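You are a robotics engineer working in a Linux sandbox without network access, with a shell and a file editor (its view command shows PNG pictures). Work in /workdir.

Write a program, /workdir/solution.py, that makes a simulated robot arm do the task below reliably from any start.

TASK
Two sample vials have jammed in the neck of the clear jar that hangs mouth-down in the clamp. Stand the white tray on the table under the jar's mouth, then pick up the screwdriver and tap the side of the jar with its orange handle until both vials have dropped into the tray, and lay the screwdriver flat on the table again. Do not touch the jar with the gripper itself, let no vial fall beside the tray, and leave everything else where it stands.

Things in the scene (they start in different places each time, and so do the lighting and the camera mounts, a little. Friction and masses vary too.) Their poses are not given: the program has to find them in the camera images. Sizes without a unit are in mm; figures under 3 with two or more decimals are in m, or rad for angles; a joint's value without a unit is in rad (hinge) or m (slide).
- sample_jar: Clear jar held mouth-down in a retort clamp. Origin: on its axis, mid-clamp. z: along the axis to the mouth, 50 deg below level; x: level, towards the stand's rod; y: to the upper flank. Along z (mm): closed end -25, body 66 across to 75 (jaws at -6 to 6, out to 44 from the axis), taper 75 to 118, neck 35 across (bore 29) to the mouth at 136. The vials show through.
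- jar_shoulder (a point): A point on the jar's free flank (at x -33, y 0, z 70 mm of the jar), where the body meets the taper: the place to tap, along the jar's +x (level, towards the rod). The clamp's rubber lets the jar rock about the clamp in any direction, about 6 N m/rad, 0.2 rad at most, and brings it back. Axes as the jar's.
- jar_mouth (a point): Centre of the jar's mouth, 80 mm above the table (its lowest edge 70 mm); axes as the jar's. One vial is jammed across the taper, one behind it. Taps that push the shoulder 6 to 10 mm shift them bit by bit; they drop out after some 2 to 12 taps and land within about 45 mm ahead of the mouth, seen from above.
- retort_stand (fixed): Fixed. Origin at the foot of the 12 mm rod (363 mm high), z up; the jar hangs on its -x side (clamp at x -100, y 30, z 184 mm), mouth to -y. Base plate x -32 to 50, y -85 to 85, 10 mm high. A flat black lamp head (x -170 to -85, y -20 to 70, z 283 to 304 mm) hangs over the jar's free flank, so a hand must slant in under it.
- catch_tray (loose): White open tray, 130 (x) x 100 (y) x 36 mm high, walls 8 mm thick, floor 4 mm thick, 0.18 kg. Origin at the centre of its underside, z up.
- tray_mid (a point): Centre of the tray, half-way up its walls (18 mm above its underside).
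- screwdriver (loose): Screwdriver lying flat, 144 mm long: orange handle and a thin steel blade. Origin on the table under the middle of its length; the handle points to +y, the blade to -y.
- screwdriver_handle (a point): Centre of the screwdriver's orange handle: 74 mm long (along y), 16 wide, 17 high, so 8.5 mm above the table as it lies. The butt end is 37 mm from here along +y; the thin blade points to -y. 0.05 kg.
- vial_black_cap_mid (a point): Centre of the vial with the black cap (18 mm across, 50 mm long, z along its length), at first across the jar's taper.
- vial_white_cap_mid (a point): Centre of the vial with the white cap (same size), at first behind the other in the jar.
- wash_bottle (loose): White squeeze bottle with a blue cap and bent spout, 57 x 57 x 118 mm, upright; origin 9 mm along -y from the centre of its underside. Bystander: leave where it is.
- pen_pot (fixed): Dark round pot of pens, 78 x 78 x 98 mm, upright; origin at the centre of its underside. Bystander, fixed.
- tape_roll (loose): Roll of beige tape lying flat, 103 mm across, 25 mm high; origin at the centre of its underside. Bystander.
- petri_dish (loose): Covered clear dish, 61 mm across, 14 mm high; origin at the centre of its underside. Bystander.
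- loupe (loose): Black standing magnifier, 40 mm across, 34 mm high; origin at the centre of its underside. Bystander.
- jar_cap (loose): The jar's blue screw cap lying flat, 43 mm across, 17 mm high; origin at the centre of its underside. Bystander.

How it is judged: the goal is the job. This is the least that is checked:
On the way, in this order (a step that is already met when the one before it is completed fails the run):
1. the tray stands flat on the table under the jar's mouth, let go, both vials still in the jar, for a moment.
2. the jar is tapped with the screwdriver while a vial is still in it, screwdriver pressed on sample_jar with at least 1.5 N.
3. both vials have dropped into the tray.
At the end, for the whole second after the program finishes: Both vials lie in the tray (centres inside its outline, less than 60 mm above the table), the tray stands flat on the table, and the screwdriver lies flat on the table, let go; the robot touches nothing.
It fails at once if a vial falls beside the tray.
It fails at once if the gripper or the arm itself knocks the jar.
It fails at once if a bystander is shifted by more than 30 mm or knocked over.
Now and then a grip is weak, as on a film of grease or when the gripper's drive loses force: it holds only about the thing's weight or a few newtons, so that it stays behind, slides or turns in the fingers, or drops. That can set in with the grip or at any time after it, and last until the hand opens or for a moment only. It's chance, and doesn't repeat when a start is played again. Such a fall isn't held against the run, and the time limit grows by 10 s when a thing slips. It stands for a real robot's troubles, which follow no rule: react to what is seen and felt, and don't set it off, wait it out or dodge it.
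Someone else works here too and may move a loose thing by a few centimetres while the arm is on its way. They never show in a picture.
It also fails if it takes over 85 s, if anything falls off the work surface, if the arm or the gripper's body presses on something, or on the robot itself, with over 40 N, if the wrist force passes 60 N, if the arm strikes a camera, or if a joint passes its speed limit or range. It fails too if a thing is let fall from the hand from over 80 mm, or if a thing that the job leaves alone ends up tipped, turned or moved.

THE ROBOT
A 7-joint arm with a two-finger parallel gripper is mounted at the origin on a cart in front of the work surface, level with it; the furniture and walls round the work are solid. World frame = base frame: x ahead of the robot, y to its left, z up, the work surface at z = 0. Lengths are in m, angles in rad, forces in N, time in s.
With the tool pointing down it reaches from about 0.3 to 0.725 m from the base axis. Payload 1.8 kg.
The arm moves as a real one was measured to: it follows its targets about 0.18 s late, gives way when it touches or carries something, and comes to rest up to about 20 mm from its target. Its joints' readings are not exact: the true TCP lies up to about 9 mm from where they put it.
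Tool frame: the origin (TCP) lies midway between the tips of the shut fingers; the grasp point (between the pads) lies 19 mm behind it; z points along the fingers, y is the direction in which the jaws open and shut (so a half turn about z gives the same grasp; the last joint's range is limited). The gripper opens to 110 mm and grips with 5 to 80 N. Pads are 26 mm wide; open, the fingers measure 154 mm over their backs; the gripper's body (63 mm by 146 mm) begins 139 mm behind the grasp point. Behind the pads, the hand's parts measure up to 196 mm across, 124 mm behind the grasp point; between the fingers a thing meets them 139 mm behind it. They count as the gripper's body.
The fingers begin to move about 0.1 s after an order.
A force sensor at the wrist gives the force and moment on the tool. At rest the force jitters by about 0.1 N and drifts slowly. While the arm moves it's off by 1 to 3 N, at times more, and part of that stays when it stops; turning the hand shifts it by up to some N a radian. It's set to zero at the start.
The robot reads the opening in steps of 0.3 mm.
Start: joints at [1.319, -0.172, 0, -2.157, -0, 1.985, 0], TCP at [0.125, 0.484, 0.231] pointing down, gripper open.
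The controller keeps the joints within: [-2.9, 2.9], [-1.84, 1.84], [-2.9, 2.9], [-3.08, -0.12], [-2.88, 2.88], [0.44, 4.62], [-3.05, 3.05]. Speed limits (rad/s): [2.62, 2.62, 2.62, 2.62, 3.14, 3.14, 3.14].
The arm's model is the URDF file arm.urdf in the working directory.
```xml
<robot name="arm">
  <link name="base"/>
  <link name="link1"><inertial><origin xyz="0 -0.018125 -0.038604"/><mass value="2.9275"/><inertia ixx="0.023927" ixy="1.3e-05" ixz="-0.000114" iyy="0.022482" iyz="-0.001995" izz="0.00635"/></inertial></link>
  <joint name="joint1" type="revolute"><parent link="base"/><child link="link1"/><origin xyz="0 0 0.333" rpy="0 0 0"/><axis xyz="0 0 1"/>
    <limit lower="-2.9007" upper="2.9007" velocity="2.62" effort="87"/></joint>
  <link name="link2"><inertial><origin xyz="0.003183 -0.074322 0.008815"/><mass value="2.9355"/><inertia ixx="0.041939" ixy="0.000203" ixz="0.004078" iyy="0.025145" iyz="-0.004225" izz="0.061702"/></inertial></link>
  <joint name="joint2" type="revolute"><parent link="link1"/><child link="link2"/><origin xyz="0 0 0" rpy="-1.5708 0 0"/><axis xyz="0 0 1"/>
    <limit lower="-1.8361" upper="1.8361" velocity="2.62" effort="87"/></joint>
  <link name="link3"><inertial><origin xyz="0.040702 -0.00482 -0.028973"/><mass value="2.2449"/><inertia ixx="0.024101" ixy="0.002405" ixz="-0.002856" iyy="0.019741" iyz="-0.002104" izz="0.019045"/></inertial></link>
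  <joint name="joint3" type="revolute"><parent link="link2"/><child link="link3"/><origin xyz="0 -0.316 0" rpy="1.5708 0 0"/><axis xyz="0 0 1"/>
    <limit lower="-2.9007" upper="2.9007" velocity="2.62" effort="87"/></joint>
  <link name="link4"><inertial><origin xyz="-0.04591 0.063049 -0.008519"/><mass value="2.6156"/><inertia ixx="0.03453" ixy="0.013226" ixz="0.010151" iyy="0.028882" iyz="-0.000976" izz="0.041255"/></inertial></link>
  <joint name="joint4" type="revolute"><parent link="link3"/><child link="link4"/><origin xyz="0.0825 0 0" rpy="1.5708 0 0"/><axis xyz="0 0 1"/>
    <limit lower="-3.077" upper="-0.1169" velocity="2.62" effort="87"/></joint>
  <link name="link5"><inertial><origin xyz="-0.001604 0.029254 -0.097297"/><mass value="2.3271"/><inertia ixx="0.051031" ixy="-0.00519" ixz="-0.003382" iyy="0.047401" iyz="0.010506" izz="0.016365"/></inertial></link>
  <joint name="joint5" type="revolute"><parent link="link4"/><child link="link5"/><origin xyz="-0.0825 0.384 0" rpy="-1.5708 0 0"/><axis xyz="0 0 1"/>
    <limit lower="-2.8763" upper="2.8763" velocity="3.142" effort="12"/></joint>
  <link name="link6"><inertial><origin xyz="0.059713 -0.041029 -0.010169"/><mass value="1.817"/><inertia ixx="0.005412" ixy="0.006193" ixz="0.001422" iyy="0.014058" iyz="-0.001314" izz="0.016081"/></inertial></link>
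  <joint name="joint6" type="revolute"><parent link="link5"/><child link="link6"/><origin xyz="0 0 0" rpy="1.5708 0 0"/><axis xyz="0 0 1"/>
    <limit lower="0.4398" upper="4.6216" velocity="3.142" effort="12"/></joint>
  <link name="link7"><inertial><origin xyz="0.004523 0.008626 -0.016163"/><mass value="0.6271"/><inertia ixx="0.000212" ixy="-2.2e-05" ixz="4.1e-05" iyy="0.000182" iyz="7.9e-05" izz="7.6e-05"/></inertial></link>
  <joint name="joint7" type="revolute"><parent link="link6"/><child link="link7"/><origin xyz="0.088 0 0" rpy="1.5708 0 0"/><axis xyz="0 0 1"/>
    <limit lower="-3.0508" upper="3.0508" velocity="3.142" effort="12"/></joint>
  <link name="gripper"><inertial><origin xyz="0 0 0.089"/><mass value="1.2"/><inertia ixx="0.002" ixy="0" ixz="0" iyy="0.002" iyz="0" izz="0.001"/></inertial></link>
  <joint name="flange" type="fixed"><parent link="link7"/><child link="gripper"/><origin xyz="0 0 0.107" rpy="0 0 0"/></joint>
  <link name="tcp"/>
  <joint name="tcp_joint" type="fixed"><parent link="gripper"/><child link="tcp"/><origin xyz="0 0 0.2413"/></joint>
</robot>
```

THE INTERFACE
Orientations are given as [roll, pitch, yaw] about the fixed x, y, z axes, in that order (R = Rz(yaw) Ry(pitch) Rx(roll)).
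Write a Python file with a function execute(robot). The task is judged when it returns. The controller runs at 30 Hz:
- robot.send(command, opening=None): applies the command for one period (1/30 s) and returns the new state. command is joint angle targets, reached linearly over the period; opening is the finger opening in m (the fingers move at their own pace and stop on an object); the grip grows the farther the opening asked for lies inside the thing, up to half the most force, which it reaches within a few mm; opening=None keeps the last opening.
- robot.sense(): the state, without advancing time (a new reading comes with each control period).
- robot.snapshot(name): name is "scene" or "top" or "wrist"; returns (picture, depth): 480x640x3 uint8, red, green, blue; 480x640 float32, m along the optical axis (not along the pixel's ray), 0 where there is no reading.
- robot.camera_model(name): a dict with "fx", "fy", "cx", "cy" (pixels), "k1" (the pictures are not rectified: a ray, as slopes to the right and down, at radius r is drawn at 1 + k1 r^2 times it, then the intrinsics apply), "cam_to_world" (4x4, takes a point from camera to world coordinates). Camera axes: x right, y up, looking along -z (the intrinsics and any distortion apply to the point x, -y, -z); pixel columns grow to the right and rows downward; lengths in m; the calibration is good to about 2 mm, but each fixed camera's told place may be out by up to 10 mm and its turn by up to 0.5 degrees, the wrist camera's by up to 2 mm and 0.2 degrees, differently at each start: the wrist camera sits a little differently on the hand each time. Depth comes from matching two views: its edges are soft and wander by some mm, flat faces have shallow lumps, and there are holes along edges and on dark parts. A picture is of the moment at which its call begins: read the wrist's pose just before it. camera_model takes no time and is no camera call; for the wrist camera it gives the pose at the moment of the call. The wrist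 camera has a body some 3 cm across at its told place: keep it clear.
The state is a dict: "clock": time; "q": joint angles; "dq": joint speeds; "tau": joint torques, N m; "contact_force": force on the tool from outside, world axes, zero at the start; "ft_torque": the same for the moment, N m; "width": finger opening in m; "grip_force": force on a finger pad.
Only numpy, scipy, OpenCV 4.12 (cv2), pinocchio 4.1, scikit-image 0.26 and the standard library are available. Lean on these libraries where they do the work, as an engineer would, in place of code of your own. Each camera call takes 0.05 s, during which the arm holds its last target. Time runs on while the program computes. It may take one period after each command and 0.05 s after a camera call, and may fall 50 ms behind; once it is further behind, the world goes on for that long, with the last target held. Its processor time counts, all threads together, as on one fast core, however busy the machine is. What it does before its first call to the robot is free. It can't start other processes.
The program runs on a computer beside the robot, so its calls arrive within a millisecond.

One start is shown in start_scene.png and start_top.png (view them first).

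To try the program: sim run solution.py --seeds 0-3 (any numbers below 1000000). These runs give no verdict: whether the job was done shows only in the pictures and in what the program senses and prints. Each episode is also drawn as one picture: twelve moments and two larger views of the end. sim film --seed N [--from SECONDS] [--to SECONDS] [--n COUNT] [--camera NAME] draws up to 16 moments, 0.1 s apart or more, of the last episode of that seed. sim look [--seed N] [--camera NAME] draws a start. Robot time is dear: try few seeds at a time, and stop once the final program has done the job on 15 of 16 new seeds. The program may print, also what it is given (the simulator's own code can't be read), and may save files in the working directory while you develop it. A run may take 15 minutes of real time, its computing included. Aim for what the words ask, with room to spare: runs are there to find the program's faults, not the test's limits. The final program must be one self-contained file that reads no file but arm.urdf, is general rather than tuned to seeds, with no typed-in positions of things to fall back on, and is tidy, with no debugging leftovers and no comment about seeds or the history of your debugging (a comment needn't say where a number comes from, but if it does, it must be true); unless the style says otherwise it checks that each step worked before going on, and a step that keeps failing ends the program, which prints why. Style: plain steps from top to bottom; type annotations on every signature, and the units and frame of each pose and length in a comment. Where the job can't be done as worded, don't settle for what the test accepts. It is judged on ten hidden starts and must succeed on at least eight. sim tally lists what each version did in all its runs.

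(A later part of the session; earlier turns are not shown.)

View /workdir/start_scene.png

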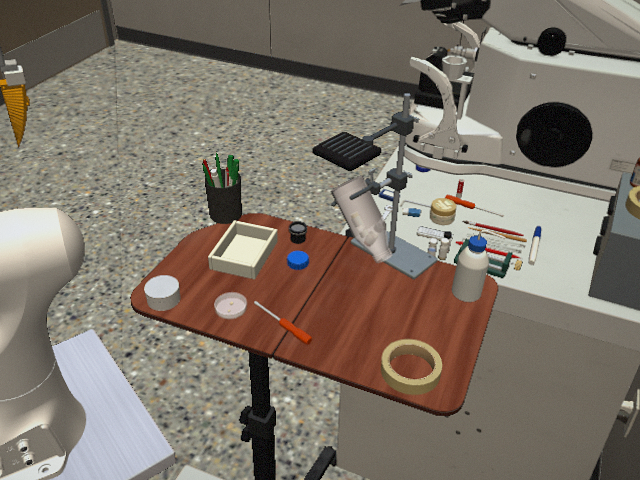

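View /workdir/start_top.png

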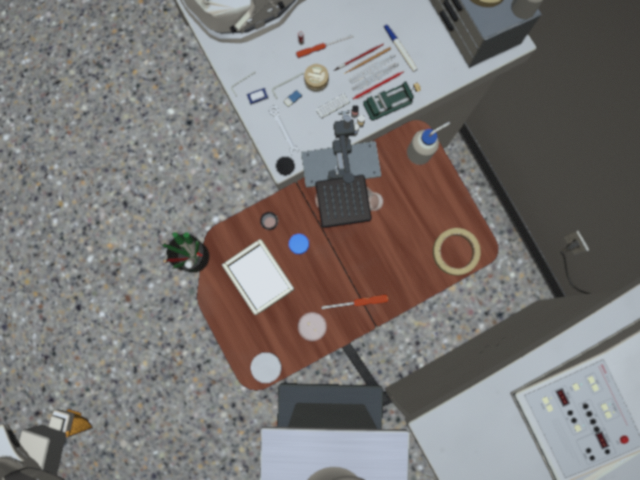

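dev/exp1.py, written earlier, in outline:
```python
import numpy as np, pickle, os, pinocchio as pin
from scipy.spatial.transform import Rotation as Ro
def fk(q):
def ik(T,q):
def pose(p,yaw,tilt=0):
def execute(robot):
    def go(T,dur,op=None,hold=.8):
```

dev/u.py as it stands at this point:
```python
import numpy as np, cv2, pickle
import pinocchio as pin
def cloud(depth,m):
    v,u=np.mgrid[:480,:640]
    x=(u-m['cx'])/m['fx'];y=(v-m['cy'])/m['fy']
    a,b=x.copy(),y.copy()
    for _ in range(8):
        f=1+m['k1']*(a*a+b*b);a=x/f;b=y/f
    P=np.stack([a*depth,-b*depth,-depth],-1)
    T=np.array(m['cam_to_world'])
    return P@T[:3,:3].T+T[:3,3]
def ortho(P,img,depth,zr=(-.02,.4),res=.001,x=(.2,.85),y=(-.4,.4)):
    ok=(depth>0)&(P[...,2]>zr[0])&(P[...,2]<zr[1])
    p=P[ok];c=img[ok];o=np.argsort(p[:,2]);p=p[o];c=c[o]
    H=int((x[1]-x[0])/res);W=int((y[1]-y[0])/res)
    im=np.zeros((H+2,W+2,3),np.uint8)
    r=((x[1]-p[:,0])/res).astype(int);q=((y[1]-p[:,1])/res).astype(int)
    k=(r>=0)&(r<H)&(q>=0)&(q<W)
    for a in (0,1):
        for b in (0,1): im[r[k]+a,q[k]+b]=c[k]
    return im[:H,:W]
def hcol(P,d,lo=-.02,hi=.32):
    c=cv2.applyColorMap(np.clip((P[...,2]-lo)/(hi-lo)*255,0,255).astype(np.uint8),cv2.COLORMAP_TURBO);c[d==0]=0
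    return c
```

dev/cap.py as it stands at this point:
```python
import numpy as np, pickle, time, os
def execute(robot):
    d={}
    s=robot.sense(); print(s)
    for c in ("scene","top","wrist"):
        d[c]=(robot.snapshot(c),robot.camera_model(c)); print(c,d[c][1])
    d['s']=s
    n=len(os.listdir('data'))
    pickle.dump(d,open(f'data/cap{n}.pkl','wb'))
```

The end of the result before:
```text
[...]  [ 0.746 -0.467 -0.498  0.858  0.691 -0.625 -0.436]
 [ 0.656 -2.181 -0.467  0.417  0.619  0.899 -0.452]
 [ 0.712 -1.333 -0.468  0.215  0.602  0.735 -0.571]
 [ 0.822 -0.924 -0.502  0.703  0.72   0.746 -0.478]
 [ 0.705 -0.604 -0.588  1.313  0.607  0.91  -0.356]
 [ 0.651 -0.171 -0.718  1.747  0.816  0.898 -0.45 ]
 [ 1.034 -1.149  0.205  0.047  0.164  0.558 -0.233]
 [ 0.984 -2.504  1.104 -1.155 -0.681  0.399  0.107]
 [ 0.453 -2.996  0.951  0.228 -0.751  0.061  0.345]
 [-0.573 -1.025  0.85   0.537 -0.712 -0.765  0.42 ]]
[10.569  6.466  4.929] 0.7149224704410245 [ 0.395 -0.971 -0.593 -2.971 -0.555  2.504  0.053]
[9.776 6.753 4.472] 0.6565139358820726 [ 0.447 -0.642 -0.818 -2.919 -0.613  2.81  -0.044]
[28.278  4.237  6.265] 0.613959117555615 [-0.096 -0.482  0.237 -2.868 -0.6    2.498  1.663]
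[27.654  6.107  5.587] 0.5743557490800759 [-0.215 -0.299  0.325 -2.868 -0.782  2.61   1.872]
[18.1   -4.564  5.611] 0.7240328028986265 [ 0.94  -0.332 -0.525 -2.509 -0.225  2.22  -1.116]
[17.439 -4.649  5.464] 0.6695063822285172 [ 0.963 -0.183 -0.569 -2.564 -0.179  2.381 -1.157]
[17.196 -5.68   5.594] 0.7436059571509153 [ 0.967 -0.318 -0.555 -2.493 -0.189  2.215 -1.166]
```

```bash
cd /workdir; cat > dev/sur.py <<'E'
"""Offline stand-in for the arm, from the identified gains."""
import numpy as np, pinocchio as pin, pickle
M=pin.buildModelFromUrdf('arm.urdf');D=M.createData();G=M.getFrameId('gripper');F=M.getFrameId('tcp')
KQ=np.array([40,30,50,25,35,25,10.]);DQ=np.array([4,6,5,5,3,2,1.]);KX=np.array([400]*3+[15]*3);DX=np.array([37]*3+[2]*3)
class Sur:
    def __init__(s,fr=(.72,1.1,.55,.9,.65,.76,.42),g=(0,.035,0,-.015,0,0,0),arm=.15,delay=.05):
        s.q=np.array([1.319,-.165,0,-2.156,0,1.985,0]);s.v=np.zeros(7);s.h=[np.array([1.319,-.172,0,-2.157,0,1.985,0])]*40;s.t=0
        s.fr=np.array(fr);s.g=np.array(g);s.arm=arm;s.delay=delay;s.ext=lambda T:np.zeros(3);s.f=np.zeros(3);s.log=[]
    def sense(s): return dict(clock=s.t,q=s.q+np.random.randn(7)*1e-5,dq=s.v+np.random.randn(7)*5e-4,contact_force=s.f.copy(),ft_torque=np.zeros(3),width=.1,grip_force=0)
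    def send(s,c,op=None):
        a=s.h[-1];n=10;dt=1/300
        J=pin.computeFrameJacobian(M,D,s.q,G,pin.LOCAL_WORLD_ALIGNED).copy();K=np.diag(KQ)+J.T@(KX[:,None]*J);B=np.diag(DQ)+J.T@(DX[:,None]*J)
        Jt=pin.computeFrameJacobian(M,D,s.q,F,pin.LOCAL_WORLD_ALIGNED).copy()
        H=pin.crba(M,D,s.q);H=np.triu(H)+np.triu(H,1).T+s.arm*np.eye(7);W=np.linalg.inv(H+dt*B);g=pin.computeGeneralizedGravity(M,D,s.q)*-s.g
        lam=getattr(s,'lam',np.zeros(7))
        for i in range(n):
            s.h.append(a+(c-a)*(i+1)/n);u=s.h[-1-int(s.delay*300)]
            pin.framesForwardKinematics(M,D,s.q);s.f=s.ext(D.oMf[F].homogeneous)
            v=W@(H@s.v+dt*(K@(u-s.q)+g+Jt[:3].T@s.f+lam))
            for _ in range(4):
                for j in range(7):
                    l=np.clip(lam[j]-v[j]/W[j,j]/dt,-s.fr[j],s.fr[j]);v=v+W[:,j]*dt*(l-lam[j]);lam[j]=l
            s.v=v;s.q=s.q+dt*v
        s.lam=lam;s.t+=1/30;s.log.append(s.q.copy());return s.sense()
if __name__=='__main__':
    from scipy.optimize import least_squares
    np.set_printoptions(precision=3,suppress=True,linewidth=160)
    log,_=pickle.load(open('data/e3.pkl','rb'));Q=np.array([l[0] for l in log]);A=np.array([l[1]['q'] for l in log])
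    def res(x,d=.05):
        s=Sur(x[:7],(0,x[7],0,x[8],0,x[9],0),x[10],d);return np.concatenate([s.send(c)['q']-a for c,a in zip(Q,A)])
    x=np.array([.72,1.1,.55,.9,.65,.76,.42,.035,.03,0.01,.15])
    for d in (.03,.04,.05,.06,.07):print(d,res(x,d).std())
    r=least_squares(res,x,diff_step=.05,max_nfev=6,args=(.06,));print(r.x,r.fun.reshape(-1,7).std(0))
E
time python dev/sur.py
```

```text
0.03 0.015231276206289944
0.04 0.012817929492175046
0.05 0.010877979633220132
0.06 0.009699090480669298
0.07 0.00956781184343807
[ 0.911  0.792  0.63   1.032  0.753  0.809  0.437  0.044 -0.036 -0.128  0.086] [0.004 0.007 0.004 0.005 0.001 0.002 0.004]

real	1m9.831s
user	1m10.882s
sys	0m0.132s
```

```bash
cd /workdir; cat > dev/tune.py <<'E'
from sur import *
from exp1 import fk,pose
np.set_printoptions(precision=1,suppress=True,linewidth=160)
def ik(T,q):
    q=q.copy()
    for _ in range(2):
        C=fk(q);e=np.r_[T[:3,3]-C[:3,3],pin.log3(T[:3,:3]@C[:3,:3].T)]
        J=pin.computeFrameJacobian(M,D,q,F,pin.LOCAL_WORLD_ALIGNED);Ji=J.T@np.linalg.inv(J@J.T+1e-4*np.eye(6))
        n=np.zeros(7);n[2]=-.03*q[2]
        q+=Ji@e+(np.eye(7)-Ji@J)@n
    return q
FC=np.array([.72,.8,.55,.85,.65,.75,.42])
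def run(P,ki,fc,lam,v0,dl=3,delay=.065,vb=False):
    s=Sur((0.911,0.792,0.63,1.032,0.753,0.809,0.437),(0,.044,0,-.036,0,-.128,0),.09,delay)
    st=s.sense();H=[st['q']]*6;I=np.zeros(7);out=[];mx=[]
    def go(T,dur):
        nonlocal st,I
        A=fk(H[-1]);n=int(dur*30);w=pin.log3(T[:3,:3]@A[:3,:3].T);er=[];tr=[]
        for i in range(1,n+25):
            u=min(i/n,1);u=u**3*(10-15*u+6*u*u)
            X=np.eye(4);X[:3,3]=A[:3,3]+u*(T[:3,3]-A[:3,3]);X[:3,:3]=pin.exp3(w*u)@A[:3,:3]
            r=ik(X,H[-1]);v=(r-H[-1])*30;e=H[-dl]-st['q'];H.append(r)
            J=pin.computeFrameJacobian(M,D,st['q'],G,pin.LOCAL_WORLD_ALIGNED).copy();K=np.diag(KQ)+J.T@(KX[:,None]*J);B=np.diag(DQ)+J.T@(DX[:,None]*J)
            I=np.clip(I+ki/30*K@np.clip(e,-.01,.01),-3,3)
            c=r+P*e+np.linalg.solve(K,B@v+I+fc*FC*np.tanh((v+lam*e)/v0))
            st=s.send(c);er.append(np.linalg.norm((fk(st['q'])-T)[:3,3])*1e3);tr.append(np.linalg.norm((fk(st['q'])-fk(H[-dl]))[:3,3])*1e3)
        out.append([max(tr),er[n+2],er[n+5],er[n+10],max(er[n+15:])])
    go(pose([.46,.0,.20],.25,.5),2.2);go(pose([.5,-.04,.14],.25,.5),1);go(pose([.40,-.06,.12],-1.1,.5),1.6);go(pose([.40,-.06,.02],-1.1,.5),1);go(pose([.40,.17,.15],1.7,0),2.5);go(pose([.40,.17,.02],1.7,0),1.2)
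    for d in (.003,.01,0): go(pose([.40+d,.17,.02],1.7,0),.3)
    o=np.array(out)
    print(P,ki,fc,lam,v0,dl,delay,o.mean(0),o.max(0),flush=True)
if __name__=='__main__':
  for a in [(0,0,0,0,1),(0,3,0,0,1),(.5,3,.7,5,.02),(1,3,.7,5,.02),(1,3,.7,5,.02,2),(1,2,.7,2,.02,2),(1,5,.7,2,.02,2),(1.5,4,.8,2,.02,2),(2,4,.8,2,.02,2),(1,3,.9,2,.01,2),(1,3,.9,1,.01,2),(1,3,.9,1,.01,2,.05)]:run(*a)
E
python dev/tune.py
```

```text
0 0 0 0 1 3 0.065 [10.9  6.9  6.3  6.1  6. ] [17.1 12.5 10.2  9.7  9.7]
0 3 0 0 1 3 0.065 [13.7 10.1  8.6  6.9  6.2] [19.5 19.  19.4 17.3 16.1]
0.5 3 0.7 5 0.02 3 0.065 [8.7 4.5 3.4 1.8 1.6] [16.   8.1  4.7  3.1  2.6]
1 3 0.7 5 0.02 3 0.065 [7.6 3.3 3.  1.9 2.5] [12.1  5.2  4.8  4.8  4.3]
1 3 0.7 5 0.02 2 0.065 [8.7 3.8 3.2 2.2 2.6] [14.6  5.9  5.2  6.2  5. ]
1 2 0.7 2 0.02 2 0.065 [8.6 3.9 3.2 2.2 2.2] [14.8  5.6  5.1  6.2  4.3]
1 5 0.7 2 0.02 2 0.065 [9.7 4.6 3.3 3.  3.9] [15.4  7.1  6.1  6.2  6.3]
1.5 4 0.8 2 0.02 2 0.065 [198.4 119.3  94.9 127.8 197.2] [676.2 502.4 261.8 483.8 676.2]
2 4 0.8 2 0.02 2 0.065 [1183.   748.7  676.3  742.4  888.6] [1563.9 1394.4 1389.9 1301.6 1292.6]
1 3 0.9 2 0.01 2 0.065 [8.3 3.6 2.9 2.2 2.5] [14.   6.2  5.5  6.4  4.8]
1 3 0.9 1 0.01 2 0.065 [8.5 4.  3.4 2.  2.1] [14.   6.7  6.   6.8  4.5]
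1 3 0.9 1 0.01 2 0.05 [7.1 3.7 2.7 1.7 1.3] [11.8  5.5  5.9  5.   2.8]
```

```bash
cd /workdir; cat > dev/tune2.py <<'E'
from tune import *
import itertools,multiprocessing as mp
if __name__=='__main__':
  mp.Pool(4).starmap(run,[(P,ki,fc,lam,.015,dl) for P in (.3,.6) for ki in (1.5,3) for fc in (.7,.9) for lam in (2,6) for dl in (3,4)])
E
OMP_NUM_THREADS=1 python dev/tune2.py | sort
```

```text
0.3 1.5 0.7 2 0.015 3 0.065 [8.7 5.  3.6 2.6 2.1] [14.7 10.8  5.5  3.8  2.7]
0.3 1.5 0.7 2 0.015 4 0.065 [8.  4.2 3.1 2.6 1.9] [13.4  9.2  5.3  4.6  3.6]
0.3 1.5 0.7 6 0.015 3 0.065 [8.7 4.7 3.5 2.4 1.7] [14.6 10.4  5.6  3.7  2.4]
0.3 1.5 0.7 6 0.015 4 0.065 [8.  4.  3.1 2.5 1.7] [13.3  8.5  5.6  5.1  4. ]
0.3 1.5 0.9 2 0.015 3 0.065 [8.6 4.9 3.2 2.5 2. ] [14.  10.2  4.8  3.3  3.3]
0.3 1.5 0.9 2 0.015 4 0.065 [8.1 4.1 3.  2.7 1.9] [12.8  8.6  4.9  4.4  3.1]
0.3 1.5 0.9 6 0.015 3 0.065 [8.5 4.5 3.  2.1 1.7] [13.9  9.8  4.4  2.8  2.1]
0.3 1.5 0.9 6 0.015 4 0.065 [7.9 3.6 2.7 2.2 1.8] [13.3  7.6  5.2  4.7  3.7]
0.3 3 0.7 2 0.015 3 0.065 [9.5 5.8 4.5 2.9 2.2] [18.2 11.9  7.8  5.3  3.8]
0.3 3 0.7 2 0.015 4 0.065 [9.  4.8 3.7 2.9 1.7] [15.3  9.2  4.6  4.1  3.1]
0.3 3 0.7 6 0.015 3 0.065 [9.6 5.6 4.4 2.8 2.2] [17.8 11.   7.7  5.2  3.7]
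0.3 3 0.7 6 0.015 4 0.065 [8.6 4.3 3.5 2.6 1.8] [15.1  8.2  4.5  3.9  2.9]
0.3 3 0.9 2 0.015 3 0.065 [9.2 5.4 3.9 2.9 2. ] [16.3 10.9  6.1  5.6  3.3]
0.3 3 0.9 2 0.015 4 0.065 [8.3 4.3 3.3 2.6 1.7] [13.8  8.1  4.3  4.   2.8]
0.3 3 0.9 6 0.015 3 0.065 [9.4 5.  3.5 2.4 1.9] [15.9  9.8  5.1  4.1  3.1]
0.3 3 0.9 6 0.015 4 0.065 [8.  3.8 3.  2.4 2.1] [13.6  7.   4.4  3.8  3.3]
0.6 1.5 0.7 2 0.015 3 0.065 [7.7 4.  3.  2.1 1.8] [12.5  7.2  4.1  3.2  3.2]
0.6 1.5 0.7 2 0.015 4 0.065 [7.1 3.2 2.6 2.3 1.7] [12.1  6.1  4.2  4.4  2.8]
0.6 1.5 0.7 6 0.015 3 0.065 [7.5 3.7 2.9 1.9 1.7] [12.4  6.7  4.   2.9  2.9]
0.6 1.5 0.7 6 0.015 4 0.065 [6.9 2.9 2.4 2.1 1.7] [12.   5.4  4.7  4.7  2.8]
0.6 1.5 0.9 2 0.015 3 0.065 [7.6 3.9 2.7 2.1 1.9] [12.   7.   4.1  3.   2.9]
0.6 1.5 0.9 2 0.015 4 0.065 [7.  3.1 2.5 2.3 1.8] [11.2  5.8  3.7  4.   2.7]
0.6 1.5 0.9 6 0.015 3 0.065 [7.4 3.2 2.3 1.5 1.8] [11.6  6.3  3.7  2.6  3.9]
0.6 1.5 0.9 6 0.015 4 0.065 [6.8 2.6 2.3 2.  1.9] [11.3  4.9  4.6  4.4  3.3]
0.6 3 0.7 2 0.015 3 0.065 [8.3 4.3 3.2 1.9 1.8] [15.2  7.3  4.3  3.4  2.8]
0.6 3 0.7 2 0.015 4 0.065 [7.7 3.4 2.9 2.3 2. ] [13.9  5.8  3.9  4.   2.9]
0.6 3 0.7 6 0.015 3 0.065 [8.3 4.1 3.1 1.7 1.7] [14.9  6.5  4.4  3.3  3.5]
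0.6 3 0.7 6 0.015 4 0.065 [7.4 3.  2.8 2.2 2. ] [13.8  4.9  4.4  4.5  3. ]
0.6 3 0.9 2 0.015 3 0.065 [8.4 4.2 2.9 2.1 2.3] [13.4  6.9  4.7  3.8  4. ]
0.6 3 0.9 2 0.015 4 0.065 [7.3 3.2 2.7 2.3 2.2] [12.3  5.3  3.5  3.5  3.1]
0.6 3 0.9 6 0.015 3 0.065 [8.1 3.4 2.6 1.8 2. ] [13.1  6.1  4.5  3.4  4.7]
0.6 3 0.9 6 0.015 4 0.065 [6.9 2.7 2.7 2.2 2.1] [12.3  4.2  4.4  4.1  4.3]
```

```bash
cd /workdir; sed -i 's/; print(s)//; s/; print(c,d\[c\]\[1\])//' dev/cap.py; sim run dev/cap.py --seeds 4-15 | tail -3; cat > dev/v3.py <<'E'
from u import *
import glob
ims=[]
for f in sorted(glob.glob('data/cap*.pkl')):
    d=pickle.load(open(f,'rb'));(img,dep),m=d['top'];P=cloud(dep,m)
    ok=(dep>0)&(abs(P[...,2])<.03)&(P[...,0]>.3)&(P[...,0]<.7)&(abs(P[...,1])<.25)
    hsv=cv2.cvtColor(img,cv2.COLOR_RGB2HSV);r=img.astype(float)
    red=(r[...,0]-r[...,1])/(r[...,0]+r[...,1]+1)
    w=ok&(hsv[...,1]>90)
    print(f,np.median(P[w][:,2]).round(4),np.percentile(hsv[w][:,1],[5,50,99]),np.percentile(red[w],[50,95,98,99.5]).round(2),np.percentile(hsv[w][:,0],[5,50,90]), np.median(hsv[ok&(hsv[...,2]>170)&(hsv[...,1]<90)],0))
    ims.append(np.vstack([np.clip(red*400,0,255).astype(np.uint8)[90:400,170:510,None].repeat(3,2),hcol(P,dep,-.03,.06)[90:400,170:510]]))
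cv2.imwrite('m1.png',np.vstack([np.hstack(ims[:5]),np.hstack(ims[5:10])]))
log,shots=pickle.load(open('data/e3.pkl','rb'))
w=[s for s in shots if s[0]=='wrist'];s=w[3]
cv2.imwrite('m2.png',cv2.resize(np.hstack([s[3][0][140:360,200:360,::-1],hcol(cloud(s[3][1],s[2]),s[3][1],0,.03)[140:360,200:360],w[1][3][0][0:220,210:410,::-1]]),None,fx=3.5,fy=3.5,interpolation=cv2.INTER_CUBIC))
E
python dev/v3.py
```

View /workdir/m1.png

View /workdir/m2.png

```text
seed 15: ran (1.45 s)
  peaks (forces smoothed over 0.04 s; joint_speed as a share of its limit): {'wrist_N': 0.04, 'joint_speed': 0.0}
12 run
data/cap0.pkl -0.0048 [129. 138. 174.] [0.22 0.24 0.25 0.39] [ 9. 10. 11.] [ 28.  40. 213.]
data/cap1.pkl 0.0018 [125.   138.   160.87] [0.24 0.26 0.27 0.4 ] [8. 8. 9.] [ 26.  16. 228.]
data/cap10.pkl 0.0031 [117.   126.   159.87] [0.22 0.24 0.25 0.39] [7. 8. 9.] [ 71.  12. 220.]
data/cap11.pkl 0.0013 [120. 130. 156.] [0.22 0.24 0.24 0.38] [ 8.  9. 10.] [ 23.  20. 224.]
data/cap12.pkl -0.0058 [130. 139. 186.] [0.23 0.26 0.26 0.39] [ 8.  9. 10.] [ 26.  28. 203.]
data/cap13.pkl -0.0012 [124. 133. 164.] [0.24 0.26 0.27 0.39] [7. 8. 8.] [100.  14. 214.]
data/cap14.pkl 0.0039 [111. 123. 164.] [0.22 0.24 0.25 0.37] [7. 8. 8.] [ 96.  12. 217.]
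data/cap15.pkl 0.006 [129. 140. 176.] [0.24 0.26 0.26 0.4 ] [ 8.  9. 10.] [ 30.  17. 228.]
data/cap16.pkl 0.0023 [103. 119. 165.] [0.21 0.24 0.24 0.37] [6. 7. 8.] [101.  19. 219.]
data/cap2.pkl 0.0076 [126. 136. 171.] [0.23 0.25 0.26 0.39] [8. 9. 9.] [ 41.  16. 224.]
data/cap5.pkl -0.0016 [117. 124. 172.] [0.22 0.24 0.25 0.38] [7. 7. 8.] [102.  25. 223.]
data/cap6.pkl -0.0012 [109. 120. 157.] [0.21 0.24 0.24 0.36] [6. 7. 8.] [103.  20. 209.]
data/cap7.pkl -0.0081 [121. 129. 173.] [0.23 0.25 0.26 0.39] [7. 8. 8.] [ 99.  19. 219.]
data/cap8.pkl -0.0036 [123. 131. 176.] [0.23 0.26 0.26 0.39] [7. 8. 8.] [101.  11. 221.]
data/cap9.pkl 0.0023 [120. 129. 162.] [0.23 0.25 0.26 0.39] [7. 7. 8.] [102.  20. 217.]
```

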